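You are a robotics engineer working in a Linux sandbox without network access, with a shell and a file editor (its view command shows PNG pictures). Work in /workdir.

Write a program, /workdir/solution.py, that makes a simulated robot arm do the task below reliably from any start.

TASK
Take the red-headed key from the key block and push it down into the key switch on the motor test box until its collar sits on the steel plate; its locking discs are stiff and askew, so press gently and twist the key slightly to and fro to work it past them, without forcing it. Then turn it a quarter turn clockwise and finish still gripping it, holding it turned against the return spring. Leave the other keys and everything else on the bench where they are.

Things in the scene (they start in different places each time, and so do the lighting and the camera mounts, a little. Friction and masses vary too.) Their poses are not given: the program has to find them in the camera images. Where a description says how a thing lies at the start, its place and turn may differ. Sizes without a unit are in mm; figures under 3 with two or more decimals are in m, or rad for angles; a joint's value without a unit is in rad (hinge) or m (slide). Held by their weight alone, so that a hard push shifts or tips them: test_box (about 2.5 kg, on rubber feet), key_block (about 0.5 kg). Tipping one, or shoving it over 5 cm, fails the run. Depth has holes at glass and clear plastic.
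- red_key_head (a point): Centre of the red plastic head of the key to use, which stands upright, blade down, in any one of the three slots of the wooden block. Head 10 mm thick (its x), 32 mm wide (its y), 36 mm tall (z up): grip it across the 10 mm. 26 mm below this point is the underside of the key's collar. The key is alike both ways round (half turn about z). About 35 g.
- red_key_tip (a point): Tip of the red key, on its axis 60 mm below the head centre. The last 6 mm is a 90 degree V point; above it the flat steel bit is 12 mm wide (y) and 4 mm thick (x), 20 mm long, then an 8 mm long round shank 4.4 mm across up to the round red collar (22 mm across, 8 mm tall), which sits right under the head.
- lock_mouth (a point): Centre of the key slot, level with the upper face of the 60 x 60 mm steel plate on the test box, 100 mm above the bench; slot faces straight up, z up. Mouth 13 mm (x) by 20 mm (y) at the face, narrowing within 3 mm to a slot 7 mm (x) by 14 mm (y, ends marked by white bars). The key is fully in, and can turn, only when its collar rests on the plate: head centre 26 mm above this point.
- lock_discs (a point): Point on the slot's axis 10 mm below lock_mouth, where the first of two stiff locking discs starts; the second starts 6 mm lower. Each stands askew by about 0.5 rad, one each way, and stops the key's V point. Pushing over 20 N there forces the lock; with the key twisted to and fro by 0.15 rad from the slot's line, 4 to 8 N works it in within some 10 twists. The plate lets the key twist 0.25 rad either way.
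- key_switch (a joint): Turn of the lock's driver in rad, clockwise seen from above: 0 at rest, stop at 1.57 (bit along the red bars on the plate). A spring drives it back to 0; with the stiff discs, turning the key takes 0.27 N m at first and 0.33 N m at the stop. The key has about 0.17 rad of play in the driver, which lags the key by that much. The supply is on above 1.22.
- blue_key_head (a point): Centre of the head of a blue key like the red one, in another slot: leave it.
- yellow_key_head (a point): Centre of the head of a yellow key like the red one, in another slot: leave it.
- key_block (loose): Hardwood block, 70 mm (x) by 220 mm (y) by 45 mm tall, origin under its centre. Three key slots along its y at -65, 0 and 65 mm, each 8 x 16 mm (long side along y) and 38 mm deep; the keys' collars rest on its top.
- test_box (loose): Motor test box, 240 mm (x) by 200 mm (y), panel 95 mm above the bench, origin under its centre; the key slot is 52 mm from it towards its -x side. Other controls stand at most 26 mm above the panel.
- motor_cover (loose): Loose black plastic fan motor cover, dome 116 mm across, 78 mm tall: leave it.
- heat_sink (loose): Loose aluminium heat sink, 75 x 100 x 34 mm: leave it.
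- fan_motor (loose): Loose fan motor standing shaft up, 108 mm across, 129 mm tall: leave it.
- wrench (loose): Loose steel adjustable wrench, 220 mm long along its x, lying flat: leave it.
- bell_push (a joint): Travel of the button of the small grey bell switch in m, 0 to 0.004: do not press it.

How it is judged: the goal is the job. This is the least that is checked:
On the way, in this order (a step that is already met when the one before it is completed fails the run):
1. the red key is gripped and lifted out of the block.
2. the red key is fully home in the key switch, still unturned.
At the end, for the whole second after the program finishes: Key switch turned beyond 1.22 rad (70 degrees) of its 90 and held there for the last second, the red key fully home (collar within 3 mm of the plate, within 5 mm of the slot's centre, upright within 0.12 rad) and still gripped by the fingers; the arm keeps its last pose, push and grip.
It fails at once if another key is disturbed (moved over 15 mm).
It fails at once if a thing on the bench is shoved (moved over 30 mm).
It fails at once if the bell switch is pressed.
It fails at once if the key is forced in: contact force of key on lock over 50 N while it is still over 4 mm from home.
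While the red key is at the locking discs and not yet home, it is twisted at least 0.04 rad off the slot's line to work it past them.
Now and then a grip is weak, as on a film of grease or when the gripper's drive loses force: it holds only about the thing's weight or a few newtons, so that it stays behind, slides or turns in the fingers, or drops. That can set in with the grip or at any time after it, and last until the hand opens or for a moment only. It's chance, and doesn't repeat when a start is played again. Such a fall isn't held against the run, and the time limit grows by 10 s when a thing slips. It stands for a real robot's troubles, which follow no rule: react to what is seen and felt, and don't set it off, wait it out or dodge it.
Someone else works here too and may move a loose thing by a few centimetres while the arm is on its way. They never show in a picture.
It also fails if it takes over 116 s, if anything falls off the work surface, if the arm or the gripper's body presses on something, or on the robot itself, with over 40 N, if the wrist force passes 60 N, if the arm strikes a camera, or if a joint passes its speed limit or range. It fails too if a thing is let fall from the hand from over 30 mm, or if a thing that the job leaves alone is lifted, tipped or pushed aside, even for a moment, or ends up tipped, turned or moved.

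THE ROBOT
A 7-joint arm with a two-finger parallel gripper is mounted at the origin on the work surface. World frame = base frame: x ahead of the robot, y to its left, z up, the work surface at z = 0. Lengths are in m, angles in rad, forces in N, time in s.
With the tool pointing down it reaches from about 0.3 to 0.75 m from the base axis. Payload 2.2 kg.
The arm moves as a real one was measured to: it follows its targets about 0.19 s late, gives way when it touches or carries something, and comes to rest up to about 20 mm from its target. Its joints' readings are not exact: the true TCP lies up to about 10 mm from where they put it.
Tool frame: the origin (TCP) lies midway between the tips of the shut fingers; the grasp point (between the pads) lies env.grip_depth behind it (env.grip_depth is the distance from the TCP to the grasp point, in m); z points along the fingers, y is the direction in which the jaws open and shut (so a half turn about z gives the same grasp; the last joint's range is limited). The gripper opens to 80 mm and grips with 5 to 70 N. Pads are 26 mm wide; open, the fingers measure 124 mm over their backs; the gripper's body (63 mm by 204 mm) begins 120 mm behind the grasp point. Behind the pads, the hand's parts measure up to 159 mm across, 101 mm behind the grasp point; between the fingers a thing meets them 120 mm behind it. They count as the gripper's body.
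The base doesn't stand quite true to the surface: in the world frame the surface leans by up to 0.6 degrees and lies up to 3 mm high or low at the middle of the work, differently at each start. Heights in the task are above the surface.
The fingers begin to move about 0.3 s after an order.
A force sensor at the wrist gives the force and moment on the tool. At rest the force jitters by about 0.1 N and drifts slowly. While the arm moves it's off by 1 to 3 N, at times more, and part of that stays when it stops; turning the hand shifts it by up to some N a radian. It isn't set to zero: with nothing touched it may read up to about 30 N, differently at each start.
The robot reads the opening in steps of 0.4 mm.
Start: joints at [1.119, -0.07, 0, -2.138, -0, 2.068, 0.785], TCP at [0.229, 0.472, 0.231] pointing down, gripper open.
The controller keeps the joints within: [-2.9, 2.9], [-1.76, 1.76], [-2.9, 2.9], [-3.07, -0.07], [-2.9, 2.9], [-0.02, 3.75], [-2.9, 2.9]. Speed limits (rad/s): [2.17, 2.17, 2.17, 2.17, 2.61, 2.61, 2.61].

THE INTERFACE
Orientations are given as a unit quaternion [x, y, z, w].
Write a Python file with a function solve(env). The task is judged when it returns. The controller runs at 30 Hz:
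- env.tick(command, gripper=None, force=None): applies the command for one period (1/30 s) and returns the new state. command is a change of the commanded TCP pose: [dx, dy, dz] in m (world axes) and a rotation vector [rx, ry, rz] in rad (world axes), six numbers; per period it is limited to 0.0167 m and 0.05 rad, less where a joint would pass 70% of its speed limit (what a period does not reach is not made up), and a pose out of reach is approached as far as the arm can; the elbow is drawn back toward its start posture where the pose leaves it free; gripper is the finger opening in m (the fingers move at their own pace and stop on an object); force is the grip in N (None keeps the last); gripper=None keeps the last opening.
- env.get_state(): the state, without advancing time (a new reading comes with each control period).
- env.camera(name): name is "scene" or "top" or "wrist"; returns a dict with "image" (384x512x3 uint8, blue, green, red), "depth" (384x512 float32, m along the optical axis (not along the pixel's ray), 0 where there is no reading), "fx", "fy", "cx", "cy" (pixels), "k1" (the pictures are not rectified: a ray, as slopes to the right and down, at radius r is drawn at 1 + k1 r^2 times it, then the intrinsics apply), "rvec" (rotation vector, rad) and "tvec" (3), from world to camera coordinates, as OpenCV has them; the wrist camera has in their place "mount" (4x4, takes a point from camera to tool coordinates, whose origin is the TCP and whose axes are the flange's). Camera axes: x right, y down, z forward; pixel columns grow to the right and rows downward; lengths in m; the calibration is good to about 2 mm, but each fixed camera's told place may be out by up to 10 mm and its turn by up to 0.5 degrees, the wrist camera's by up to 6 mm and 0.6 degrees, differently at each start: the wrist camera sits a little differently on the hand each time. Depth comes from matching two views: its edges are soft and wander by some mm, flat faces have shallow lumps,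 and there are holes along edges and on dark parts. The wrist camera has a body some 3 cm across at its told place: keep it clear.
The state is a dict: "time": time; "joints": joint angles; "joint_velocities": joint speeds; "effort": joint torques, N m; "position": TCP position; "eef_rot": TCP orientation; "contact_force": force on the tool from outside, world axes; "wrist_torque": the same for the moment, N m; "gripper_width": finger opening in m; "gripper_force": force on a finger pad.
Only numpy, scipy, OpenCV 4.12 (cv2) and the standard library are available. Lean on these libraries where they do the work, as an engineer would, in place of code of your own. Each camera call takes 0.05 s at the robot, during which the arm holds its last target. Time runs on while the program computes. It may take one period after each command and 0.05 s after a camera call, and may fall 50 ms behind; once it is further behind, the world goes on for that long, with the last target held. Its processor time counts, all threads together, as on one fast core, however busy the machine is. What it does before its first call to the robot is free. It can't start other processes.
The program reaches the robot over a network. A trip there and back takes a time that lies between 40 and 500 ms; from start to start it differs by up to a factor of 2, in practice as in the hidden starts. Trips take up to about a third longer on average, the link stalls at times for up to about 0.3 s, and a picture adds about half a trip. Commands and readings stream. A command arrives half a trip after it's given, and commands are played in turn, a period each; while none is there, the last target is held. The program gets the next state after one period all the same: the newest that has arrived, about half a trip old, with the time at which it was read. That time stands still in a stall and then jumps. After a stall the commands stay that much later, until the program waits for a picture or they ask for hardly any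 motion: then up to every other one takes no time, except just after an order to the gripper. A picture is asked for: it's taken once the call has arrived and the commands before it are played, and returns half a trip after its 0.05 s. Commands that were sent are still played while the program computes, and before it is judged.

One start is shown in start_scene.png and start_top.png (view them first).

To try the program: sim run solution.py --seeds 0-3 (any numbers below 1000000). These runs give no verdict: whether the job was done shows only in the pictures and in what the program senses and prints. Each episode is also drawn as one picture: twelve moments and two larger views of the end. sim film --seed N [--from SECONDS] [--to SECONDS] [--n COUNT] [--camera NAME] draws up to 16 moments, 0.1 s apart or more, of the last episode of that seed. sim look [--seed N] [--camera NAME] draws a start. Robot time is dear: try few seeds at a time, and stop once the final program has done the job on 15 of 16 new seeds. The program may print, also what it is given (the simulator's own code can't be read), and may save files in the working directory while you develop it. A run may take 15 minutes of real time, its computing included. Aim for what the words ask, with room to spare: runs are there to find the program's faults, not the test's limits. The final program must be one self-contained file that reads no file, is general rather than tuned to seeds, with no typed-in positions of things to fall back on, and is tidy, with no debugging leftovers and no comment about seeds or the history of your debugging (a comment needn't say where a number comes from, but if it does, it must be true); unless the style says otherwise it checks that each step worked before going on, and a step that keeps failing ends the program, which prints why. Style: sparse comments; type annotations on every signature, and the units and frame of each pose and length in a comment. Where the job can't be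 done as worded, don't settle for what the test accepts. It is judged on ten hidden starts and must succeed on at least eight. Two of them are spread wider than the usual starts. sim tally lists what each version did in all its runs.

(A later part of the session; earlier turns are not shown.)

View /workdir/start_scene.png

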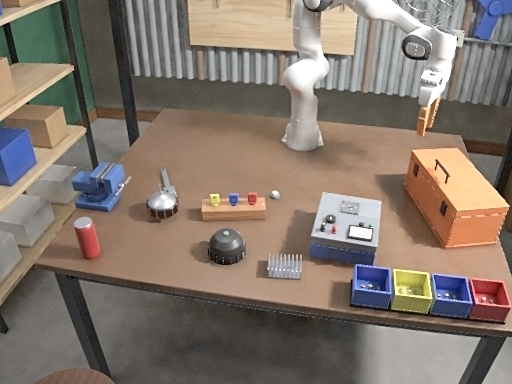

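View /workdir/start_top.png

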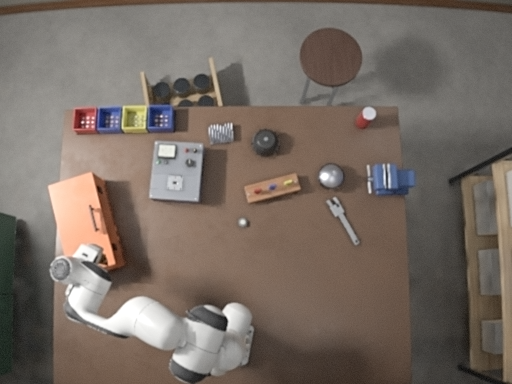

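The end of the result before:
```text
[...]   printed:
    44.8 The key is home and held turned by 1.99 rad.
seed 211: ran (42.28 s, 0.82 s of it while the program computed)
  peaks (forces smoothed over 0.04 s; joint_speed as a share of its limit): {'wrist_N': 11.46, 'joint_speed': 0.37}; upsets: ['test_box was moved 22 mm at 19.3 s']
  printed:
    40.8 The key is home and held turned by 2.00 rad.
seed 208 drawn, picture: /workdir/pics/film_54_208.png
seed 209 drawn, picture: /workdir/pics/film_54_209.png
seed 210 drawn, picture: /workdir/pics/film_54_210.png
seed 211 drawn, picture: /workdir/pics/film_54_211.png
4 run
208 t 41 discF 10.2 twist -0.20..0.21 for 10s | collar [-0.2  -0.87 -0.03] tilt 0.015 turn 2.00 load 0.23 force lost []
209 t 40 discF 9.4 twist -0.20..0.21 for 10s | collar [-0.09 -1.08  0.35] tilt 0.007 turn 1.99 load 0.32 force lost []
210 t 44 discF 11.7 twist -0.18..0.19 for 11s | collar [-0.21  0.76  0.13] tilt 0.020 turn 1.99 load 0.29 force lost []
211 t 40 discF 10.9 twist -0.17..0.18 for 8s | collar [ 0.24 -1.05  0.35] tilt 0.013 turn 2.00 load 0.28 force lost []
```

```bash
cd /workdir; sim run solution.py --seeds 212-215 | cut -c1-220; sim tally | tail -15
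```

View /workdir/pics/film_54_210.png

```text
seed 212: ran (39.18 s, 0.78 s of it while the program computed)
  peaks (forces smoothed over 0.04 s; joint_speed as a share of its limit): {'wrist_N': 10.11, 'joint_speed': 0.44}
  printed:
    The key is home and held turned by 1.98 rad.
seed 213: ran (41.38 s, 0.78 s of it while the program computed)
  peaks (forces smoothed over 0.04 s; joint_speed as a share of its limit): {'wrist_N': 9.73, 'joint_speed': 0.39}
  printed:
    The key is home and held turned by 1.96 rad.
seed 214: ran (42.76 s, 0.76 s of it while the program computed)
  peaks (forces smoothed over 0.04 s; joint_speed as a share of its limit): {'wrist_N': 12.06, 'joint_speed': 0.39}; upsets: ['test_box was moved 24 mm at 17.1 s']
  printed:
    The key is home and held turned by 1.97 rad.
seed 215: ran (38.38 s, 0.78 s of it while the program computed)
  peaks (forces smoothed over 0.04 s; joint_speed as a share of its limit): {'wrist_N': 11.52, 'joint_speed': 0.34}; upsets: ['test_box was moved 25 mm at 16.3 s']
  printed:
    The key is home and held turned by 1.99 rad.
seed 212 drawn, picture: /workdir/pics/film_58_212.png
seed 213 drawn, picture: /workdir/pics/film_58_213.png
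seed 214 drawn, picture: /workdir/pics/film_58_214.png
seed 215 drawn, picture: /workdir/pics/film_58_215.png
4 run
versions 1-3: 8 runs
version 4, dev.py: 3 runs, on seeds 1-3; peak wrist force 12 N, highest fall 0 mm, largest shift of a thing to be left alone 8 mm
version 5, dev.py: 2 runs, on seeds 4-5; peak wrist force 2 N, highest fall 0 mm, largest shift of a thing to be left alone 0 mm
version 6, dev.py: 2 runs, on seeds 4-5; peak wrist force 9 N, highest fall 0 mm, largest shift of a thing to be left alone 4 mm
version 7, dev.py: 8 runs, on seeds 6-13; peak wrist force 13 N, highest fall 0 mm, largest shift of a thing to be left alone 6 mm
version 8, dev.py: 2 runs, on seeds 4-5; peak wrist force 2 N, highest fall 123 mm, largest shift of a thing to be left alone 4 mm
version 9, dev.py: 3 runs, on seeds 4,6,9; peak wrist force 9 N, highest fall 136 mm, largest shift of a thing to be left alone 13 mm
version 10, dev.py: 3 runs, on seeds 6-8; peak wrist force 7 N, highest fall 56 mm, largest shift of a thing to be left alone 5 mm
version 11, dev.py: 3 runs, on seeds 6-8; peak wrist force 14 N, highest fall 56 mm, largest shift of a thing to be left alone 5 mm
version 12, dev.py: 2 runs, on seeds 8-9; peak wrist force 9 N, highest fall 91 mm, largest shift of a thing to be left alone 4 mm
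version 13, dev.py: 6 runs, on seeds 100-105; peak wrist force 15 N, highest fall 0 mm, largest shift of a thing to be left alone 8 mm
version 14, dev.py: 12 runs, on seeds 200-211; peak wrist force 15 N, highest fall 0 mm, largest shift of a thing to be left alone 10 mm
version 15, solution.py as it stands: 4 runs, on seeds 212-215; peak wrist force 12 N, highest fall 0 mm, largest shift of a thing to be left alone 8 mm
```

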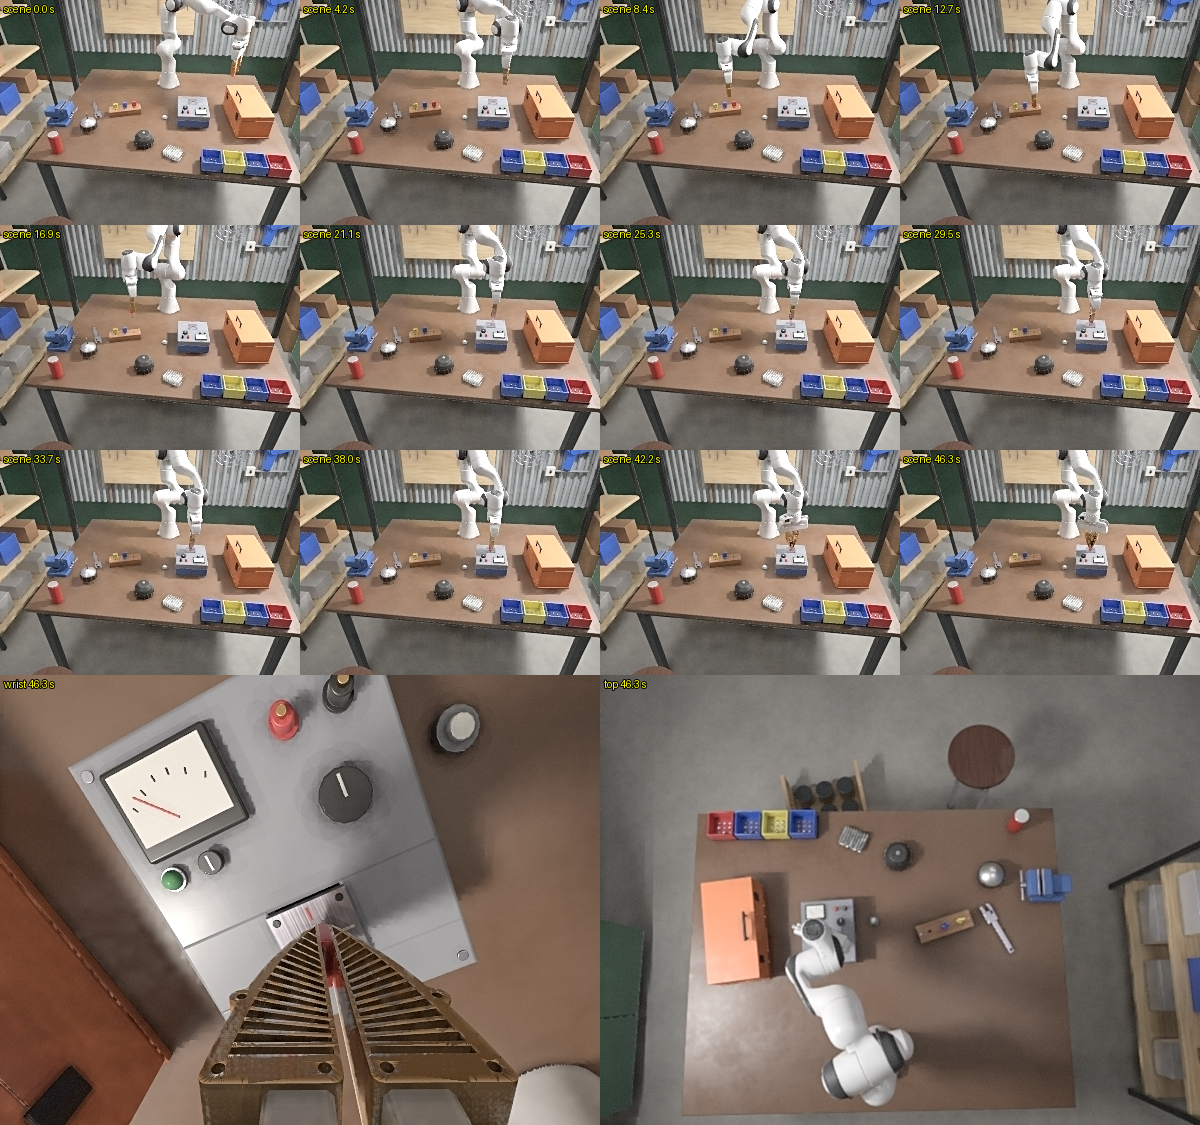

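```bash
cd /workdir; sim tally | head -8; sim --help 2>&1 | head -30; cat wrap.txt; ls
```

```bash
cd /workdir; sed -n 1,430p solution.py
```

```bash
cd /workdir; sed -n 430,840p solution.py
```

```text
versions 1-3: 8 runs
version 4, dev.py: 3 runs, on seeds 1-3; peak wrist force 12 N, highest fall 0 mm, largest shift of a thing to be left alone 8 mm
version 5, dev.py: 2 runs, on seeds 4-5; peak wrist force 2 N, highest fall 0 mm, largest shift of a thing to be left alone 0 mm
version 6, dev.py: 2 runs, on seeds 4-5; peak wrist force 9 N, highest fall 0 mm, largest shift of a thing to be left alone 4 mm
version 7, dev.py: 8 runs, on seeds 6-13; peak wrist force 13 N, highest fall 0 mm, largest shift of a thing to be left alone 6 mm
version 8, dev.py: 2 runs, on seeds 4-5; peak wrist force 2 N, highest fall 123 mm, largest shift of a thing to be left alone 4 mm
version 9, dev.py: 3 runs, on seeds 4,6,9; peak wrist force 9 N, highest fall 136 mm, largest shift of a thing to be left alone 13 mm
version 10, dev.py: 3 runs, on seeds 6-8; peak wrist force 7 N, highest fall 56 mm, largest shift of a thing to be left alone 5 mm
usage: sim [-h] {run,look,film,tally} ...

positional arguments:
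  {run,look,film,tally}

options:
  -h, --help            show this help message and exit


import pickle as _pk, builtins as _b, traceback as _tb
_solve = solve
class _Env:
    def __init__(s, env): s.e=env; s.grip_depth=env.grip_depth; s.log=[]; s.pics=[]; s.msgs=[]
    def get_state(s): return s.e.get_state()
    def tick(s, c, gripper=None, force=None):
        gripper, force = _fault(s, gripper, force)
        st=s.e.tick(c, gripper, force); s.log.append(dict(st, cmd=np.array(c), g=gripper)); return st
    def camera(s, n):
        c=s.e.camera(n); s.pics.append(dict(c, name=n, state=s.e.get_state())); return c
_J=[]; _FAULTS=[]; _F={'on':None}
_ji=Job.__init__
def _init(s,e): _ji(s,e); _J.append(s)
Job.__init__=_init
def _fault(s, g, f):
    if _J and _FAULTS and _J[0].taken and _J[0].grip_is_firm() and g is None and _FAULTS[0][0](_J[0]) and _J[0].arm.time>(_F['on'] or 0)+3:
        k=_FAULTS.pop(0)[1]; print('INJECT',k); _F['on']=_J[0].arm.time
        if k=='weak': return 0.0,5.0
        _F['n']=k; return 0.014,5.0
    if _F.get('n'):
        _F['n']-=1
        if not _F['n']: return 0.0,60.0
    return g, f
def solve(env):
    global print
    e=_Env(env); name='logs/r_%06d.pkl'%(int(abs(env.get_state()['contact_force']).sum()*1e6)%1000000)
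    def print(*a): e.msgs.append((env.get_state()['time'],a)); _b.print('%.1f'%env.get_state()['time'],*a)
    np.set_printoptions(precision=4,suppress=True,linewidth=200)
    try: _solve(e)
    except Exception: _b.print(_tb.format_exc())
    finally:
        s=e.log[-1]; s0=e.log[0]
        _b.print(name,'END dF',(s['contact_force']-s0['contact_force']).round(1),'dT',(s['wrist_torque']-s0['wrist_torque']).round(2),'w',s['gripper_width'],s['gripper_force'])
        _pk.dump((e.log,e.pics,e.msgs),open(name,'wb'))
def _fmt(r):
    if isinstance(r,Pose): return '%s yaw %.3f pitch %.3f'%((r.p*1e3).round(1),yaw_of(r),r.r.apply([0,0,1])[0])
    return r
def _trace(n):
    f=globals()[n]
    def g(*a,**k):
        r=f(*a,**k); print('  ',n,_fmt(r)); return r
    globals()[n]=g
for _n in [n for n in list(globals()) if n.startswith(('find_','spot_')) and n!='find_slab']: _trace(_n)
def _tstep(n):
    f=getattr(Job,n)
    def g(s,*a,**k):
        try: return f(s,*a,**k)
        finally: print(n,'| tip',(s.tip()*1e3).round(1),'turn %.2f'%s.turned(),'F',s.arm.wrench().round(2)[[0,1,2,5]],'w %.1f f %.0f'%(s.arm.width*1e3,s.arm.squeeze))
    g.__name__=n; setattr(Job,n,g)
for _n in('take_key','enter_lock','work_home','turn_key','regrip','fetch_key'):
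    if hasattr(Job,_n): _tstep(_n)
a1.py
a2.py
a3.py
a4.py
a5.py
b1.txt
b2.txt
base.py
dev.py
ed.py
ident.py
ikt.py
inj.txt
kin.py
logs
o2.py
o3.py
o4.py
off.py
p0_100443.pkl
p0_58252.pkl
p0_88599.pkl
p0_89404.pkl
pics
pk.py
plot.py
probe0.py
probe1.py
show.py
sol_v2.py
solution.py
start_scene.png
start_top.png
tq.py
tz.py
v.png
v0.py
v1.txt
v2.png
ver.py
vis.py
wrap.txt
```

```text
"""Take the red key from its block, work it into the key switch and hold it turned.

Units are m, rad, N, N m and s. Poses and points are in the world (base) frame unless noted.
Key frame: origin at the head centre, x along its width, y across its thickness, z towards the tip.
Lock frame: origin at the slot's mouth, x along the slot, z down (a turn about +z is clockwise).
"""
from __future__ import annotations

from collections import Counter, deque
from functools import lru_cache
from itertools import permutations, product
from typing import Any, Callable, NamedTuple, Sequence

import cv2
import numpy as np
from scipy.optimize import least_squares
from scipy.spatial import KDTree
from scipy.spatial.transform import Rotation, Slerp

cv2.setNumThreads(1)
Array = np.ndarray

DT = 1 / 30  # s
UP = np.array([0.0, 0.0, 1.0])

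HEAD_HALF = np.array([0.016, 0.005, 0.018])  # m, key frame
KEY_TIP = np.array([0.0, 0.0, 0.060])  # m, key frame
COLLAR_RADIUS = 0.011  # m
COLLAR_DROP = 0.026  # m from the head centre to the collar's underside
HOME_DEPTH = KEY_TIP[2] - COLLAR_DROP  # m of the tip below the mouth
DISC_DEPTH = 0.010  # m below the mouth
HEAD_OVER_LOCK = 0.038  # m, head centre above the mouth, between home and standing on the discs
BLOCK_SIZE = (0.070, 0.220, 0.045)  # m, block frame
BLOCK_SLOTS = (-0.065, 0.0, 0.065)  # m along the block's y
BOX_SIZE = (0.240, 0.200, 0.095)  # m, box frame
SLOT_OFFSET = 0.052  # m from the box's centre along its -x
PLATE_RISE = 0.005  # m above the panel
SCREW_PITCH = 0.048  # m, side of the square of screws on the plate

PAD_HALF_WIDTH = 0.013  # m
FINGER_FRONT = 0.011  # m, tool x at which the depth camera sees the fingers' ribbed sides
FINGER_ROOT = -0.124  # m, tool z of the ledge at the fingers' root
GRASP_SINK = 0.014  # m of the TCP below the head centre: the fingertips just clear the collar
OPEN_WIDTH = 0.046  # m
WIDE_WIDTH = 0.054  # m, round the head's edges
REACH = 0.85  # m from the base axis within which things are looked for
TRAVEL_HEIGHT = 0.28  # m, world z of the empty hand's TCP
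CARRY_HEIGHT = 0.22  # m, world z of the TCP while the hand tilts
# Room the open hand needs (m, tool frame): distance behind the TCP, least x, greatest x, greatest |y|.
HAND_OUTLINE = np.array([[-0.003, -0.018, 0.018, 0.033], [0.11, -0.018, 0.018, 0.075], [0.12, -0.045, 0.045, 0.115],
                         [0.16, -0.045, 0.1, 0.115], [0.22, -0.06, 0.1, 0.115], [0.38, -0.12, 0.12, 0.12]])

# The arm's modified Denavit-Hartenberg links: a (m), d (m), alpha (quarter turns).
LINKS = ((0, 0.333, 0), (0, 0, -1), (0, 0.316, 1), (0.0825, 0, 1), (-0.0825, 0.384, -1), (0, 0, 1), (0.088, 0.3123, 1))
JOINT_LOW = np.array([-2.9, -1.76, -2.9, -3.07, -2.9, -0.02, -2.9])  # rad
JOINT_HIGH = np.array([2.9, 1.76, 2.9, -0.5, 2.9, 3.75, 2.9])  # rad; the elbow is straight near -0.5

GRIP_FORCE = 60.0  # N
PINCH_FORCE = 18.0  # N on a lying key, which only the pads' corners reach
SEAT_FORCE = 5.0  # N
WORK_FORCE = (7.0, 10.5)  # N at the discs: at first, and at most
BUMP_FORCE = 15.0  # N
TWIST = (0.21, 0.25)  # rad ordered, at first and at most; the arm's lag and friction take 0.04 off
TWIST_TICKS = 40
FULL_TURN = 2.0  # rad of the hand: the driver's quarter turn, its play and its give under load
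JAM_TORQUE = 0.5  # N m
TORQUE_DRIFT = 1.0  # N m by which the sensor's zero may shift per rad of turn
TRIES = 7


class Setback(Exception):
    """A step did not work but can be tried again."""


class Failure(Exception):
    """The job cannot go on."""


class Pose(NamedTuple):
    """A frame in its parent frame: position p (m) and orientation r."""

    p: Array
    r: Rotation

    def __matmul__(self, other: Pose) -> Pose:
        return Pose(self.apply(other.p), self.r * other.r)

    def apply(self, points: Array) -> Array:
        return points @ self.r.as_matrix().T + self.p

    def inv(self) -> Pose:
        return Pose(-self.r.inv().apply(self.p), self.r.inv())

    def at_height(self, z: float) -> Pose:
        return Pose(np.r_[self.p[:2], z], self.r)


def shift(x: float = 0.0, z: float = 0.0, pitch: float = 0.0, turn: float = 0.0) -> Pose:
    """A local offset: along x and z (m), pitch about y and turn about z (rad)."""
    return Pose(np.array([x, 0.0, z]), Rotation.from_euler("yz", [pitch, turn]))


def down(yaw: float) -> Rotation:
    """Orientation with z straight down and x at the world heading yaw (rad)."""
    return Rotation.from_euler("xz", [np.pi, yaw])


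def heading(vector: Array) -> float:
    return float(np.arctan2(vector[1], vector[0]))


def yaw_of(pose: Pose) -> float:
    return heading(pose.r.apply([1, 0, 0]))


def tilt_of(pose: Pose) -> float:
    """Angle (rad) between a world pose's z axis and straight down."""
    return float(np.arccos(np.clip(-pose.r.apply(UP)[2], -1, 1)))


def nearest(angle: float | Array, to: float | Array, period: float = np.pi) -> float | Array:
    """The equivalent of an angle that lies nearest to another (rad)."""
    return to + (angle - to + period / 2) % period - period / 2


def upright(point: Array, yaw: float) -> Pose:
    """Downward pose at a world point (m), the way round that leaves the wrist room to turn."""
    return Pose(point, down(nearest(yaw, heading(point) + np.pi / 2)))


# ---------------------------------------------------------------- vision


@lru_cache
def pixel_rays(rows: int, cols: int, fx: float, fy: float, cx: float, cy: float, k1: float) -> Array:
    """Each pixel's ray in the camera frame, scaled to z = 1."""
    pixels = np.mgrid[:rows, :cols][::-1].reshape(2, -1).T.astype(np.float32)
    matrix = np.array([[fx, 0, cx], [0, fy, cy], [0, 0, 1]])
    slopes = cv2.undistortPoints(pixels[:, None], matrix, np.array([k1, 0, 0, 0]))
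    return cv2.convertPointsToHomogeneous(slopes).reshape(rows, cols, 3)


class View:
    """A picture with a point (m) per pixel, in the frame in which the camera's pose is given."""

    def __init__(self, shot: dict[str, Any], camera: Pose) -> None:
        fx, fy, cx, cy, k1 = (float(shot[name]) for name in ("fx", "fy", "cx", "cy", "k1"))
        self.image, self.camera = shot["image"], camera
        self.matrix = np.array([[fx, 0, cx], [0, fy, cy], [0, 0, 1]])
        self.distortion = np.array([k1, 0, 0, 0])
        depth = np.where(shot["depth"] > 0, shot["depth"], np.nan)
        local = pixel_rays(*depth.shape, fx, fy, cx, cy, k1) * depth[..., None]
        self.points = cv2.transform(local, np.c_[camera.r.as_matrix(), camera.p])

    def flatten(self, plane: Pose, half: int, cell: float) -> tuple[Array, Array]:
        """Colour and z (m) resampled on a plane's x-y grid: 2 half + 1 cells of the given size (m)."""
        local = self.camera.inv() @ plane
        axes = local.r.as_matrix()[:, :2] * cell
        to_grid = np.linalg.inv(np.c_[axes, local.p - half * axes.sum(1)])
        maps = cv2.initUndistortRectifyMap(self.matrix, self.distortion, to_grid, np.eye(3),
                                           (2 * half + 1,) * 2, cv2.CV_32FC1)
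        return (cv2.remap(self.image, *maps, cv2.INTER_LINEAR),
                cv2.remap(self.points[..., 2], *maps, cv2.INTER_NEAREST, borderValue=np.nan))


def is_red(image: Array) -> Array:
    """Mask of red plastic, as against wood, orange, yellow, blue and grey."""
    blue, green, red = cv2.split(image.astype(np.float32))
    return red - green - 2 * abs(green - blue) > 0.2 * (red + 20)


def calibrate_mount(shot: dict[str, Any], width: float) -> Pose:
    """The wrist camera's pose in the tool frame, fitted to the fingers at their opening (m)."""
    told = Pose(shot["mount"][:3, 3], Rotation.from_matrix(shot["mount"][:3, :3]))
    cloud = View(shot, told).points
    fingers = cv2.erode((~(cloud[..., 2] > 0)).astype(np.uint8), np.ones((7, 7))) > 0
    points = cloud[fingers & (abs(cloud[..., 0]) < 0.03)][::3].astype(float)
    x, y, z = points.T
    shaft = (z > -0.11) & (z < -0.02)
    front = np.percentile(x[shaft], 70)
    pads = y[shaft & (x < front - 0.008)]
    middle = (np.median(pads[pads > 0]) + np.median(pads[pads < 0])) / 2
    root = np.median(z[(x < front - 0.003) & (abs(y - middle) > width / 2 + 0.025) & (z < -0.11)])

    def face_gaps(fit: Array) -> Array:
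        q = Pose(fit[:3], Rotation.from_rotvec(fit[3:])).apply(points)
        return np.c_[q[:, 0] - FINGER_FRONT, abs(q[:, 1]) - width / 2, q[:, 2] - FINGER_ROOT]

    fit = np.array([FINGER_FRONT - front, -middle, FINGER_ROOT - root, 0, 0, 0])
    for _ in range(2):
        gx, gy, gz = face_gaps(fit).T
        on_face = np.c_[(abs(gx) < 0.004) & (gy > 0.003) & (gz > 0.015),
                        (abs(gy) < 0.003) & (gx < -0.005) & (gx > -0.02) & (gz > 0.006),
                        (abs(gz) < 0.003) & (gx < -0.003) & (gy > 0.026)]
        fit = least_squares(lambda f: face_gaps(f)[on_face], fit, method="lm", xtol=1e-3).x
    if np.linalg.norm(fit[:3]) > 0.02 or np.linalg.norm(fit[3:]) > 0.06:
        raise Failure("the fingers are not where the wrist camera should see them")
    return Pose(fit[:3], Rotation.from_rotvec(fit[3:])) @ told


def fit_plane(points: Array, noise: float) -> Array:
    """Coefficients of z = a x + b y + c (m) for the near-level plane that most points lie on, to noise (m)."""
    design = np.c_[points[:, :2], np.ones(len(points))]
    return least_squares(lambda c: design @ c - points[:, 2], [0, 0, np.median(points[:, 2])],
                         jac=lambda c: design.copy(), loss="cauchy", f_scale=noise).x


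def level_to_bench(view: View) -> None:
    """Turn a fixed camera's world z values into heights above the bench (m)."""
    points = view.points[::3, ::3].reshape(-1, 3)
    plane = fit_plane(points[(np.hypot(points[:, 0], points[:, 1]) < REACH) & (abs(points[:, 2]) < 0.04)], 0.004)
    view.points[..., 2] -= view.points[..., :2] @ plane[:2] + plane[2]


def find_slab(view: View, size: tuple[float, float, float], headroom: float) -> Pose:
    """World pose (z up) of the top face of a cuboid (m) that carries things up to headroom (m) tall."""
    cell, half, reach = 0.006, 150, 32  # m, cells, cells
    plane = shift(z=size[2])
    height = view.flatten(plane, half, cell)[1] - size[2]
    face = ((height > -0.02) & (height < headroom)).astype(np.float32)
    grid = np.mgrid[-half:half + 1, -half:half + 1][::-1] * cell
    in_range = (np.hypot(*grid) > 0.25) & (np.hypot(*grid) < REACH)
    v, u = np.mgrid[-reach:reach + 1, -reach:reach + 1] * cell
    matches = []
    for yaw in np.linspace(-np.pi / 2, np.pi / 2, 48, endpoint=False):
        local = (u + 1j * v) * np.exp(-1j * yaw)
        outside = np.maximum(abs(local.real) - size[0] / 2, abs(local.imag) - size[1] / 2)
        body, rim = outside < 0, (outside > 0.003) & (outside < 0.022)
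        scores = cv2.filter2D(face, -1, body / body.sum() - rim / rim.sum())
        _, score, _, spot = cv2.minMaxLoc(scores * in_range)
        matches.append((score, spot, yaw))
    score, (col, row), yaw = max(matches)
    if score < 0.55:
        raise Failure(f"nothing measuring {size} m is in sight")
    return Pose(np.r_[grid[:, row, col], size[2]], Rotation.from_euler("z", yaw))


def spot_key(view: View) -> Pose:
    """Rough world pose of the red key in its block, from the top camera."""
    block = find_slab(view, BLOCK_SIZE, 0.035)
    heads = [block.apply(np.array([0, y, COLLAR_DROP])) for y in BLOCK_SLOTS]
    patches = [cv2.cvtColor(view.flatten(Pose(head, block.r), 12, 0.002)[0], cv2.COLOR_BGR2LAB) for head in heads]
    reddest = np.argmax([np.percentile(patch[..., 1], [2, 98]).sum() for patch in patches])
    return upright(heads[reddest], yaw_of(block) + np.pi / 2)


def spot_lock(view: View) -> Pose:
    """Rough world pose of the lock, from the top camera: it is on the panel's plainer half."""
    box = find_slab(view, BOX_SIZE, 0.035)
    ends = [box @ shift(x=side * SLOT_OFFSET, z=PLATE_RISE) for side in (-1, 1)]
    plain = np.argmin([view.flatten(end, 15, 0.003)[0].mean(2).std() for end in ends])
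    return upright(ends[plain].p, yaw_of(box) + np.pi / 2)


def find_standing_key(view: View, guess: Pose) -> Pose | None:
    """World pose of the upright red key, from the top face of its head near a guessed pose."""
    offset = view.points - (guess.p + HEAD_HALF[2] * UP).astype(np.float32)
    tops = (abs(offset[..., 2]) < 0.018) & (np.hypot(offset[..., 0], offset[..., 1]) < 0.16)
    red = cv2.dilate(is_red(view.image).astype(np.uint8), np.ones((3, 3)))
    count, labels, stats, _ = cv2.connectedComponentsWithStats(red & tops)
    for label in sorted(range(1, count), key=lambda i: -stats[i, cv2.CC_STAT_AREA])[:3]:
        points = view.points[labels == label].astype(float)
        top = np.percentile(points[:, 2], 75)
        face = points[points[:, 2] > top - 0.005, :2]
        if len(face) < 50:
            continue
        variances, axes = np.linalg.eigh(np.cov(face.T))
        thickness, width = np.sqrt(12 * variances)
        if thickness < 0.016 and 0.022 < width < 0.04:
            yaw = nearest(heading(axes[:, 1]), yaw_of(guess))
            centre = axes @ np.percentile(face @ axes, [3, 97], axis=0).mean(0)
            return Pose(np.r_[centre, top - HEAD_HALF[2]], down(yaw))
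    return None


def red_patch(view: View, near: Array, radius: float) -> Array | None:
    """World points (m) of the longest key-sized red patch within radius (m) of a world point."""
    _, labels, stats, _ = cv2.connectedComponentsWithStats(is_red(view.image).astype(np.uint8))
    best, longest = None, 0.027
    for label in np.flatnonzero(stats[1:, cv2.CC_STAT_AREA] > 100) + 1:
        points = view.points[(labels == label) & np.isfinite(view.points[..., 2])].astype(float)
        if len(points) < 60:
            continue
        place = np.median(points[:, :2], axis=0)
        if np.linalg.norm(place - near[:2]) > radius or np.linalg.norm(place) > REACH:
            continue
        length = np.sqrt(12 * np.linalg.eigvalsh(np.cov(points[:, :2].T))[1])
        if longest < length < 0.058 and points[:, 2].std() < 0.015:
            best, longest = points, length
    return best


def find_lying_key(view: View, points: Array) -> Pose | None:
    """World pose of the red key lying on its face or its edge, from its red patch (m) seen from above."""
    cell, half = 0.001, 34  # m, cells
    middle = np.r_[np.median(points[:, :2], axis=0), np.percentile(points[:, 2], 60)]
    red = is_red(view.flatten(Pose(middle, Rotation.identity()), half, cell)[0])
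    spots = (np.argwhere(red)[:, ::-1] - half).astype(np.float32) * cell
    on_edge = len(spots) * cell ** 2 < 0.0009
    if on_edge:
        yaw = heading(np.linalg.eigh(np.cov(spots.T))[1][:, 1])
    else:
        _, sides, degrees = cv2.minAreaRect(spots)
        yaw = np.radians(degrees) + (np.pi / 2 if sides[1] > sides[0] else 0)
    axes = Rotation.from_euler("z", yaw).as_matrix()[:2, :2]
    low, high = np.percentile(spots @ axes, [1, 99], axis=0)
    if not 0.037 < high[0] - low[0] < 0.052:
        return None
    along = spots @ axes[:, 0] - (low[0] + high[0]) / 2
    # The collar is narrower than the head's face and wider than its edge.
    if (np.sum(along > 0.014) > np.sum(along < -0.014)) != on_edge:
        yaw += np.pi
    level = Pose(middle + np.r_[axes @ (low + high) / 2, 0], Rotation.from_euler("z", yaw)) @ shift(x=-0.004)
    x, y, z = level.inv().apply(points).T
    face = (abs(x) < 0.012) & (abs(y) < (0.0025 if on_edge else 0.012))
    slope, rise = np.polyfit(x[face], z[face], 1)
    laid = Rotation.from_euler("zy", [0 if on_edge else np.pi / 2, np.pi / 2 - np.arctan(slope)])
    return level @ Pose((rise - HEAD_HALF[0 if on_edge else 1]) * UP, laid)


def find_held_key(view: View, tool: Pose, guess: Pose, floor: float) -> Pose | None:
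    """Pose of the key in the tool frame, from its outline between the pads, clear of world z floor (m)."""
    axis = guess.r.apply(UP)
    prior = np.array([guess.p[0], guess.p[2], np.arctan2(axis[0], axis[2])])  # x, z (m) and pitch (rad)
    quarters = round(yaw_of(shift(*prior).inv() @ guess) / (np.pi / 2))
    head, blade = (HEAD_HALF[1], 0.002) if quarters % 2 else (HEAD_HALF[0], 0.006)  # half widths (m)
    parts = ((head, 0.0, HEAD_HALF[2]), (COLLAR_RADIUS, 0.022, 0.004), (blade, 0.043, 0.017))

    def gaps(fit: Array, outline: Array) -> Array:
        q = (outline - complex(fit[0], fit[1])) * np.exp(1j * fit[2])
        return np.min([np.maximum(abs(q.real) - w, abs(q.imag - z) - h) for w, z, h in parts], axis=0)

    x, y, z = tool.inv().apply(view.points[view.points[..., 2] > floor + 0.006]).T
    cut = (x + 1j * z)[abs(y) < 0.0025]
    outline = cut[(abs(cut + 0.012j) < 0.045) | (gaps(prior, cut) < 0.008)]
    if len(outline) < 60:
        return None
    starts = []
    for pitch in prior[2] + np.linspace(-0.7, 0.7, 29):
        q = outline * np.exp(1j * pitch)
        corner = complex(np.percentile(q.real, 92), np.percentile(q.imag, 30))
        centre = (corner - complex(head, -HEAD_HALF[2])) * np.exp(-1j * pitch)
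        starts.append(np.array([centre.real, centre.imag, pitch]))
    cornered = min(starts, key=lambda s: np.minimum(abs(gaps(s, outline)), 0.002).sum())
    fit = min((least_squares(gaps, start, loss="cauchy", f_scale=0.0006, x_scale=[1, 1, 50], args=(outline,))
               for start in (prior, cornered)), key=lambda f: f.cost)
    if np.mean(abs(fit.fun) < 0.0015) < 0.5:
        return None
    held = shift(*fit.x) @ shift(turn=quarters * np.pi / 2)
    if quarters % 2:  # held by its edges, the key can roll about its axis
        local = (tool @ held).inv().apply(view.points[is_red(view.image)])
        top = local[np.all(abs(local + HEAD_HALF[2] * UP) < [0.02, 0.012, 0.003], axis=1), :2]
        if len(top) > 50:
            held @= shift(turn=nearest(heading(np.linalg.eigh(np.cov(top.T))[1][:, 1]), 0))
    return held


def find_lock(view: View, guess: Pose) -> Pose | None:
    """World pose of the lock, from the plate's screws near a guessed pose."""
    offset = (view.points[::3, ::3] - guess.p).reshape(-1, 3)
    panel = (np.hypot(offset[:, 0], offset[:, 1]) < 0.1) & (abs(offset[:, 2] + PLATE_RISE) < 0.02)
    if panel.sum() < 200:
        return None
    slope_x, slope_y, rise = fit_plane(offset[panel], 0.0008)
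    plane = Pose(guess.p + (rise + PLATE_RISE) * UP, Rotation.from_rotvec([slope_y, -slope_x, 0]) * guess.r)
    cell, half = 0.0005, 220  # m, cells
    image, height = view.flatten(plane, half, cell)
    grey = cv2.cvtColor(image, cv2.COLOR_BGR2GRAY)
    hidden = cv2.dilate((height > plane.p[2] + 0.01).astype(np.uint8), np.ones((25, 25))) > 0
    screw = cv2.GaussianBlur(cv2.circle(np.full((19, 19), 255, np.uint8), (9, 9), 6, 0, -1), (0, 0), 1)
    likeness = np.pad(cv2.matchTemplate(grey, screw, cv2.TM_CCOEFF_NORMED), 9)
    peaks = (likeness == cv2.dilate(likeness, np.ones((15, 15)))) & (likeness > 0.75)
    peaks &= ~(abs(height - plane.p[2]) > 0.008)
    spots = (np.argwhere(peaks) - half) @ np.array([1j, 1]) * cell
    square = SCREW_PITCH / 2 * np.array([1 - 1j, 1 + 1j, -1 + 1j, -1 - 1j])
    shade = cv2.blur(grey, (25, 13)) / (cv2.blur(grey, (61, 61)) + 1.0)

    def cells(places: Array) -> tuple[Array, ...]:
        return tuple(np.clip(np.round([places.imag / cell, places.real / cell]), -half, half).astype(int) + half)

    best, best_score = None, 1.3
    for first, second in permutations(spots, 2):
        spin = (second - first) / (square[1] - square[0])
        if abs(abs(spin) - 1) > 0.06:
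            continue
        corners = first + (square - square[0]) * spin
        misses = abs(corners[:, None] - spots)
        found = misses.min(1) < 0.0035
        model, seen = square[found], spots[misses.argmin(1)[found]]
        missing = np.sum(~found & ~hidden[cells(corners)])
        score = likeness[cells(seen)].sum() - 0.7 * missing + max(0, 1 - shade[cells(corners.mean())])
        if score > best_score:
            turn = np.angle(np.vdot(model - model.mean(), seen - seen.mean()))
            centre = seen.mean() - model.mean() * np.exp(1j * turn)
            best_score = score
            best = Pose(plane.apply(np.array([centre.real, centre.imag, 0])),
                        down(yaw_of(guess) - nearest(turn, 0, np.pi / 2)))
    return best


# ---------------------------------------------------------------- motion


def link_frames(joints: Array) -> list[Array]:
    """World transforms (4x4, m) of the links at the joint angles (rad); the last is the tool frame."""
    frames = [np.eye(4)]
    for (a, d, lean), angle in zip(LINKS, joints - [0, 0, 0, 0, 0, 0, np.pi / 4]):
        c, s, level = np.cos(angle), np.sin(angle), 1 - abs(lean)
        frames.append(frames[-1] @ [[c, -s, 0, a], [s * level, c * level, -lean, -d * lean],
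                                    [s * lean, c * lean, level, d * level], [0, 0, 0, 1]])
    return frames[1:]


def joints_for(hand: Pose) -> tuple[Array, float]:
    """Elbow-up joint angles for a TCP pose and their margin to the limits (rad), negative if unusable."""
    target = np.c_[hand.r.as_matrix(), hand.p]
    base = heading(hand.apply(-0.3 * UP))
    roll = base - heading(hand.r.apply([0, 1, 0])) - np.pi / 4
    fit = least_squares(lambda q: ((link_frames(np.insert(q, 2, 0))[-1][:3] - target) * [1, 1, 1, 3]).ravel(),
                        [base, 0.3, -2.0, 0.0, 2.3, roll], method="lm", xtol=1e-4, ftol=1e-3)
    joints = nearest(np.insert(fit.x, 2, 0), (JOINT_LOW + JOINT_HIGH) / 2, 2 * np.pi)
    wrist = link_frames(joints)[4][:3, 3]
    if fit.cost > 1e-6 or wrist[2] < 0.16 or np.hypot(*wrist[:2]) < 0.25:
        return joints, -1.0
    return joints, float(np.minimum(joints - JOINT_LOW, JOINT_HIGH - joints).min())


def hand_fits(hand: Pose, obstacles: Array) -> bool:
    """Whether the open hand can come straight down to a TCP pose without meeting world points (m)."""
    x, y, z = hand.inv().apply(np.vstack([obstacles - lift * UP for lift in np.arange(0, 0.15, 0.02)])).T
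```

```text
    x, y, z = hand.inv().apply(np.vstack([obstacles - lift * UP for lift in np.arange(0, 0.15, 0.02)])).T
    low, high, side = (np.interp(-z, HAND_OUTLINE[:, 0], column, 0, 0) for column in HAND_OUTLINE.T[1:])
    if np.sum((x > low) & (x < high) & (abs(y) < side)) > 3:
        return False
    return all(joints_for(pose)[1] > 0.1 for pose in (hand, hand.at_height(CARRY_HEIGHT)))


def lying_grasp(key: Pose, tilt: float, roll: float, back: float = 0.0) -> Pose:
    """TCP pose that takes a lying key, tilted (rad) towards its tip, rolled 0 or pi, drawn back (m) along it."""
    on_edge = abs(key.r.apply([1, 0, 0])[2]) > 0.7
    ahead = (-0.004 if on_edge else 0.012 * np.sin(tilt)) - back
    hand = Pose(key.p, down(heading(key.r.apply(UP)))) @ shift(x=ahead, pitch=tilt) @ shift(turn=roll)
    return hand.at_height(floor_under(key) + PAD_HALF_WIDTH * np.sin(tilt))


def floor_under(key: Pose) -> float:
    """World z (m) of the surface on which a lying key rests."""
    head = key.p[2] - abs(key.r.as_matrix()[2]) @ HEAD_HALF
    return min(head, key.apply(0.022 * UP)[2] - COLLAR_RADIUS)


class Arm:
    """Streams a reference pose of the TCP to the arm and trims away its sag and friction."""

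    def __init__(self, env: Any) -> None:
        self.env = env
        self.states = deque([env.get_state()], maxlen=6)
        self.mount = calibrate_mount(env.camera("wrist"), self.width)
        self.trail = deque([self.pose], maxlen=20)  # recent references, which the arm trails behind
        self.focus = np.zeros(3)  # m, tool frame: the point whose position is trimmed
        self.zero = np.zeros(6)  # N and N m, world axes
        self.moved_at = self.time
        self.last_grip = self.pose.p  # m, world: where the fingers last felt something
        self.tare()

    @property
    def pose(self) -> Pose:
        return Pose(np.array(self.states[-1]["position"]), Rotation.from_quat(self.states[-1]["eef_rot"]))

    @property
    def reference(self) -> Pose:
        return self.trail[-1]

    @property
    def time(self) -> float:
        return self.states[-1]["time"]

    @property
    def width(self) -> float:
        return self.states[-1]["gripper_width"]

    @property
    def squeeze(self) -> float:
        return self.states[-1]["gripper_force"]

    def wrench(self, samples: int = 3) -> Array:
        """Force (N) and moment (N m) on the tool in world axes, since the last tare."""
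        recent = list(self.states)[-samples:]
        return np.mean([np.r_[s["contact_force"], s["wrist_torque"]] for s in recent], axis=0) - self.zero

    def tare(self) -> None:
        self.zero = self.zero + self.wrench(len(self.states))

    def error(self, goal: Pose) -> Array:
        """World offset (m) of the focus point and rotation vector (rad) from the tool to a goal."""
        pose = self.pose
        return np.r_[goal.apply(self.focus) - pose.apply(self.focus), (goal.r * pose.r.inv()).as_rotvec()]

    def rebase(self) -> None:
        """Come to rest and count further moves from where the arm really stands."""
        self.rest()
        self.trail.extend([self.pose] * self.trail.maxlen)

    def hold(self, opening: float | None = None, force: float = GRIP_FORCE) -> None:
        """One period without motion, with an optional order for the finger opening (m) and force (N)."""
        self.states.append(self.env.tick(np.zeros(6), opening, None if opening is None else force))
        self.trail.append(self.reference)

    def step(self, goal: Pose, press: float | None = None, trim: bool = True) -> None:
        """One period towards a TCP pose. With press (N), the height yields to keep that downward force."""
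        command = np.r_[goal.p - self.reference.p, (goal.r * self.reference.r.inv()).as_rotvec()]
        self.trail.append(goal)
        if trim:
            # An error that the delay can explain is no error.
            errors = np.array([self.error(past) for past in list(self.trail)[::4]])
            error = np.clip(0, errors.min(0), errors.max(0))
            error[3:] -= np.clip(error[3:], -0.012, 0.012)
            rate = 1.3 * np.clip(error, -0.02, 0.02)
            if press is not None:
                force = self.wrench()[:3]
                rate[:2] += 0.0015 * (force[:2] - np.clip(force[:2], -1, 1))
                rate[2] = np.interp(force[2], [1, 3], [0.0017, 0.0009]) * (force[2] - press)
                command[2] = 0.0
            command += rate * DT
        self.states.append(self.env.tick(command))
        self.moved_at = self.time
        if self.squeeze > 0.1 and self.width > 0.005:
            self.last_grip = self.states[-1]["position"]

    def move(self, goal: Pose, speed: float = 0.35, trim: bool = False, press: float | None = None) -> None:
        """Go smoothly to a TCP pose at up to speed (m/s), arcing round the base."""
        start, force = self.reference, self.wrench()[:3]
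        here, there = complex(*start.p[:2]), complex(*goal.p[:2])
        via, sweep = [], (goal.r * start.r.inv()).magnitude() + abs(np.angle(there / here))
        if sweep > 0.6:  # turn the way round that the joints can follow
            joints, margin = joints_for(goal)
            if margin > 0:
                path = np.linspace(self.states[-1]["joints"], joints, 8)
                via = [Rotation.from_matrix(link_frames(q)[-1][:3, :3]) for q in path[1:-1]]
                sweep = np.ptp(path, axis=0).max()
        turns = Rotation.concatenate([start.r, *via, goal.r])
        orientation = Slerp(np.linspace(0, 1, len(turns)), turns)
        sweep = max(sweep, (len(turns) - 1) * (turns[1:] * turns[:-1].inv()).magnitude().max())
        length = np.linalg.norm(goal.p - start.p)
        duration = max(0.2, 1.5 * length / speed, np.sqrt(5 * length), 1.25 * sweep)
        for phase in np.linspace(0, 1, int(duration / DT) + 1)[1:]:
            share = phase * phase * (3 - 2 * phase)
            place = here * (there / here) ** share
            position = np.array([place.real, place.imag, start.p[2] + share * (goal.p[2] - start.p[2])])
            self.step(Pose(position, orientation(share)), press, trim or press is not None)
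            if np.linalg.norm(self.wrench()[:3] - force) > BUMP_FORCE:
                for past in reversed(list(self.trail)):
                    self.step(past, trim=False)
                raise Setback("the hand met something")

    def touch_down(self, goal: Pose) -> None:
        """From rest a little above a TCP pose, come down to it and feel for the surface."""
        self.tare()
        self.move(goal.at_height(goal.p[2] + 0.018), 0.05, trim=True)
        self.settle(0.003)
        start = self.time
        while self.wrench(6)[2] < 1.5 and self.pose.p[2] > goal.p[2] - 0.012 and self.time < start + 5:
            self.step(self.reference, press=WORK_FORCE[0])
        self.rebase()

    def rest(self) -> None:
        """Wait until the arm has played its commands and stands still."""
        while self.time < self.moved_at + 2.0:
            old, new = self.states[0], self.states[-1]
            travel = np.linalg.norm(new["position"] - old["position"])
            if self.time > self.moved_at + 0.5 and travel < 0.004 * (new["time"] - old["time"]):
                return
            self.hold()

    def reach(self, goal: Pose) -> None:
        """Move to a TCP pose and come to rest, making up for any travel that the speed limits cut off."""
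        for _ in range(2):
            self.move(goal)
            self.rebase()
            if np.linalg.norm(self.error(goal) * [1, 1, 1, 0.2, 0.2, 0.2]) < 0.025:
                return

    def settle(self, tolerance: float = 0.0017) -> None:
        """Trim until the focus point is within tolerance (m) of the reference, for 3 s at most."""
        start = self.time
        while self.time < start + 3.0:
            self.step(self.reference)
            if self.time > start + 0.5 and abs(self.error(self.reference)[:3]).max() < tolerance:
                return

    def set_fingers(self, opening: float, force: float = GRIP_FORCE) -> None:
        """Order an opening (m) and force (N) and wait until the fingers have stopped."""
        start, before = self.time, self.width
        self.hold(opening, force)
        while self.time < start + 2.5 and abs(self.width - opening) > 0.001:
            self.hold()
            old = self.states[0]
            stopped = self.time > old["time"] + 0.1 and abs(self.width - old["gripper_width"]) < 0.0002
            if stopped and abs(self.width - before) > 0.002:
                return

    def look(self, hand: Pose | None = None) -> View:
        """A wrist picture in the world frame, taken at rest, here or at a TCP pose."""
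        if hand is None:
            self.rest()
        else:
            self.reach(hand)
        shot = self.env.camera("wrist")
        self.states.append(self.env.get_state())
        return View(shot, self.pose @ self.mount)


# ---------------------------------------------------------------- the job


class Job:
    """The steps of the task; each one is chosen from where the key is now and how it is held."""

    def __init__(self, env: Any) -> None:
        self.arm = Arm(env)
        shot = env.camera("top")
        view = View(shot, Pose(shot["tvec"], Rotation.from_rotvec(shot["rvec"])).inv())
        level_to_bench(view)
        self.scenery = view.points[::2, ::2].reshape(-1, 3)  # world points (m)
        self.stand = spot_key(view)  # world pose of the key in its block
        self.lock = spot_lock(view)  # world pose
        self.held = shift(z=-GRASP_SINK)  # the key's pose in the tool frame
        self.taken = False
        self.done = False

    def run(self) -> None:
        tries: Counter[str] = Counter()
        while not self.done:
            step = self.next_step()
            tries[step.__name__] += 1
            if tries[step.__name__] > TRIES:
                raise Failure(f"{step.__name__} did not get the job on in {TRIES} tries")
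            try:
                step()
            except Setback as why:
                print(f"{step.__name__}: {why}")

    def next_step(self) -> Callable[[], None]:
        if not self.taken:
            return self.take_key
        if not self.in_slot():
            return self.enter_lock if self.holding() else self.fetch_key
        askew = np.linalg.norm(self.held.p + GRASP_SINK * UP) > 0.005 or self.held.r.magnitude() > 0.08
        if not self.grip_is_firm() or self.tilted() or (self.at_home() and askew):
            return self.regrip
        return self.turn_key if self.at_home() else self.work_home

    def tip(self) -> Array:
        """The key's tip in the lock frame (m)."""
        return (self.lock.inv() @ self.arm.pose @ self.held).apply(KEY_TIP)

    def turned(self) -> float:
        """Clockwise turn of the key from the slot's line (rad)."""
        return yaw_of(self.lock.inv() @ self.arm.pose @ self.held)

    def in_slot(self) -> bool:
        x, y, depth = self.tip()
        return np.hypot(x, y) < 0.012 and depth > DISC_DEPTH - 0.002

    def at_home(self) -> bool:
        return self.tip()[2] > HOME_DEPTH - 0.0015

    def tilted(self) -> bool:
        return tilt_of(self.arm.pose) > 0.4

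    def holding(self) -> bool:
        return 0.005 < self.arm.width < 0.038

    def grip_is_firm(self) -> bool:
        return 0.005 < self.arm.width < 0.0115 and self.arm.squeeze > GRIP_FORCE / 2

    def hand_for(self, depth: float, turn: float = 0.0) -> Pose:
        """TCP pose that puts the key on the lock's axis, its tip at depth (m) below the mouth, turned (rad)."""
        return self.lock @ shift(z=depth - KEY_TIP[2], turn=turn) @ self.held.inv()

    def measure_grip(self, view: View, floor: float) -> None:
        """Update the key's pose in the fingers, ignoring what is at world z floor (m) or lower."""
        held = find_held_key(view, self.arm.pose, self.held, floor)
        if held is None or not self.holding():
            raise Setback("the key is not seen in the fingers")
        self.held, self.arm.focus = held, held.apply(KEY_TIP)

    def press(self, force: float, turn: float) -> None:
        """One period of pressing (N) along the lock's axis with the key turned (rad)."""
        self.arm.step(self.hand_for(self.tip()[2], turn), force)
        if not self.grip_is_firm():
            raise Setback("the grip has gone weak")

    def take_key(self) -> None:
        arm = self.arm
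        arm.focus = np.zeros(3)
        arm.hold(OPEN_WIDTH)
        if np.linalg.norm(arm.pose.p[:2] - self.stand.p[:2]) > 0.05:
            arm.move(arm.reference.at_height(TRAVEL_HEIGHT))
            arm.move((self.stand @ shift(x=-0.02)).at_height(TRAVEL_HEIGHT))
        for offset in [shift(x=-0.02, z=-0.085)] + 3 * [shift(z=-0.035)]:
            key = find_standing_key(arm.look(self.stand @ offset), self.stand)
            if key is None:
                self.stand = self.search(self.stand.p, lambda view: find_standing_key(view, self.stand))
                raise Setback("the red key was not where it was expected")
            self.stand = key
            if np.linalg.norm(arm.error(key @ shift(z=-0.035))[:3]) < 0.012:
                break
        grasp = self.stand @ shift(z=GRASP_SINK)
        arm.move(grasp, 0.05, trim=True)
        arm.settle()
        arm.set_fingers(0.0)
        # The grip is checked with the blade still in the block, where a loose key can be let go.
        if self.grip_is_firm():
            expected = (arm.pose.inv() @ self.stand).p
            arm.move(grasp @ shift(z=-0.022), 0.06)
            held = find_held_key(arm.look(), arm.pose, shift(z=-GRASP_SINK), self.stand.p[2] - COLLAR_DROP)
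            if held is not None and all(abs(held.p - expected) < [0.006, 0.006, 0.004]) and self.grip_is_firm():
                self.held, self.taken = held, True
                return
            if self.holding():
                arm.move(grasp @ shift(z=-0.004), 0.04)
        arm.set_fingers(OPEN_WIDTH)
        raise Setback("the grip did not hold the key")

    def sight_lock(self, hand: Pose) -> None:
        """Go to a TCP pose and measure the lock and the grip from there."""
        view = self.arm.look(hand)
        lock = find_lock(view, self.lock)
        self.lock = lock or self.lock
        self.measure_grip(view, self.lock.p[2])
        if lock is None:
            self.lock = self.search(self.lock.p, lambda wide: find_lock(wide, self.lock))
            raise Setback("the lock was not where it was expected")

    def enter_lock(self) -> None:
        arm = self.arm
        above = self.hand_for(-0.06)
        arm.rebase()
        arm.move(arm.pose.at_height(above.p[2]), 0.2)
        # With the camera above the tilted fingers, they hide the plate unless the hand stands well back.
        camera_side = above.r.apply([1, 0, 0])
        hidden = camera_side[2] > 0.25
        back = (0.1 if hidden else 0.02) * np.r_[camera_side[:2], 0] / np.hypot(*camera_side[:2])
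        self.sight_lock(Pose(above.p - back, above.r))
        if hidden:
            arm.move(self.hand_for(-0.04), 0.15, trim=True)
        else:
            for _ in range(3):
                self.sight_lock(self.hand_for(-0.025))
                if np.linalg.norm(self.tip() + 0.025 * UP) < 0.012:
                    break
        arm.tare()
        arm.move(self.hand_for(-0.012), 0.03, trim=True)
        start = arm.time
        while not (self.in_slot() and (arm.wrench()[2] > 2 or self.at_home())):
            if arm.time > start + 9 or not self.holding():
                raise Setback("the key did not reach the discs")
            x, y, depth = self.tip()
            miss = np.hypot(x / 2, y) if depth < 0.002 else 0.0
            arm.step(self.hand_for(depth), press=np.interp(miss, [0.002, 0.004], [WORK_FORCE[0], 1.5]))

    def work_home(self) -> None:
        self.arm.move(self.hand_for(self.tip()[2]), 0.03, press=SEAT_FORCE)
        stalls = 0
        for _ in range(16):
            before = self.tip()[2]
            twist, force = np.interp(stalls, [0, 2], TWIST), np.interp(stalls, [1, 7], WORK_FORCE)
            for phase in np.linspace(0, 2 * np.pi, TWIST_TICKS + 1)[1:]:
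                self.press(force, twist * np.sin(phase))
            if self.at_home():
                break
            stalls += int(self.tip()[2] < before + 0.0007)
        self.measure_grip(self.arm.look(), self.lock.p[2])
        if not self.at_home():
            raise Setback(f"the collar is still {1000 * (HOME_DEPTH - self.tip()[2]):.0f} mm above the plate")

    def turn_key(self) -> None:
        arm = self.arm
        self.measure_grip(arm.look(), self.lock.p[2])
        if not self.at_home():
            raise Setback("the key is not home, so it cannot be turned")
        first, seated = min(self.turned(), 0.5), self.tip()[2]
        arm.move(self.hand_for(seated, first), 0.03, press=SEAT_FORCE)
        zero = arm.wrench(6)[5]
        for turn in np.arange(first, FULL_TURN + 0.25, 0.5 * DT):
            rise = seated - self.tip()[2]
            self.press(np.interp(rise, [0.0007, 0.002], [SEAT_FORCE, 2 * SEAT_FORCE]), min(turn, FULL_TURN))
            if arm.wrench()[5] - zero > JAM_TORQUE + TORQUE_DRIFT * abs(self.turned() - first):
                raise Setback("the key jammed as it was turned")
        self.measure_grip(arm.look(), self.lock.p[2])
        if not (self.grip_is_firm() and self.at_home() and self.turned() > FULL_TURN - 0.15):
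            raise Setback(f"the key is not held home and turned ({self.turned():.2f} rad)")
        print(f"The key is home and held turned by {self.turned():.2f} rad.")
        self.done = True

    def regrip(self) -> None:
        """Leave the key standing in the lock and take a fresh, square hold of it."""
        arm = self.arm
        if self.at_home() and self.turned() > 0.5:
            arm.move(self.hand_for(HOME_DEPTH, 0.2), press=2.0)
        start = arm.time
        while arm.wrench()[2] > 2 and arm.time < start + 2:
            arm.step(arm.reference, press=0.0)
        arm.set_fingers(0.07 if self.tilted() else OPEN_WIDTH)
        if self.tilted():
            arm.rebase()
            arm.move(arm.pose.at_height(CARRY_HEIGHT), 0.15)
            arm.hold(OPEN_WIDTH)
            arm.reach(self.lock @ shift(z=-0.105))
        self.grip_in_lock()

    def grip_in_lock(self) -> None:
        """With the hand open above or around it, grip the key that stands in the lock."""
        arm = self.arm
        view = arm.look()
        key = find_standing_key(view, self.lock @ shift(z=-HEAD_OVER_LOCK, turn=FULL_TURN / 2))
        arm.rebase()
        if key is None:
            arm.move(arm.pose.at_height(CARRY_HEIGHT), 0.15)
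            raise Setback("the key is not standing in the lock")
        self.lock = find_lock(view, self.lock) or self.lock
        self.held, arm.focus = shift(z=-GRASP_SINK), np.zeros(3)
        arm.move(Pose(self.lock.p, key.r).at_height(key.p[2] - GRASP_SINK), 0.05, trim=True)
        arm.settle()
        arm.tare()
        arm.set_fingers(0.0)
        self.measure_grip(arm.look(), self.lock.p[2])

    def search(self, around: Array, find: Callable[[View], Pose | None]) -> Pose:
        """Look down on a world point (m), then along the bench from it, until find returns a pose."""
        arm = self.arm
        arm.rebase()
        arm.move(arm.pose.at_height(max(arm.pose.p[2], CARRY_HEIGHT)), 0.2)
        for y in around[1] + np.copysign(0.22, around[1]) * np.array([0, -1, -2, -3, -4, 1, 2]):
            if y == around[1] or abs(y) < 0.55:
                vantage = np.array([np.clip(around[0], 0.4, 0.5), y - 0.1, TRAVEL_HEIGHT])
                found = find(arm.look(Pose(vantage, down(np.pi / 2))))
                if found is not None:
                    return found
        raise Failure("a search of the bench with the wrist camera found nothing")
```

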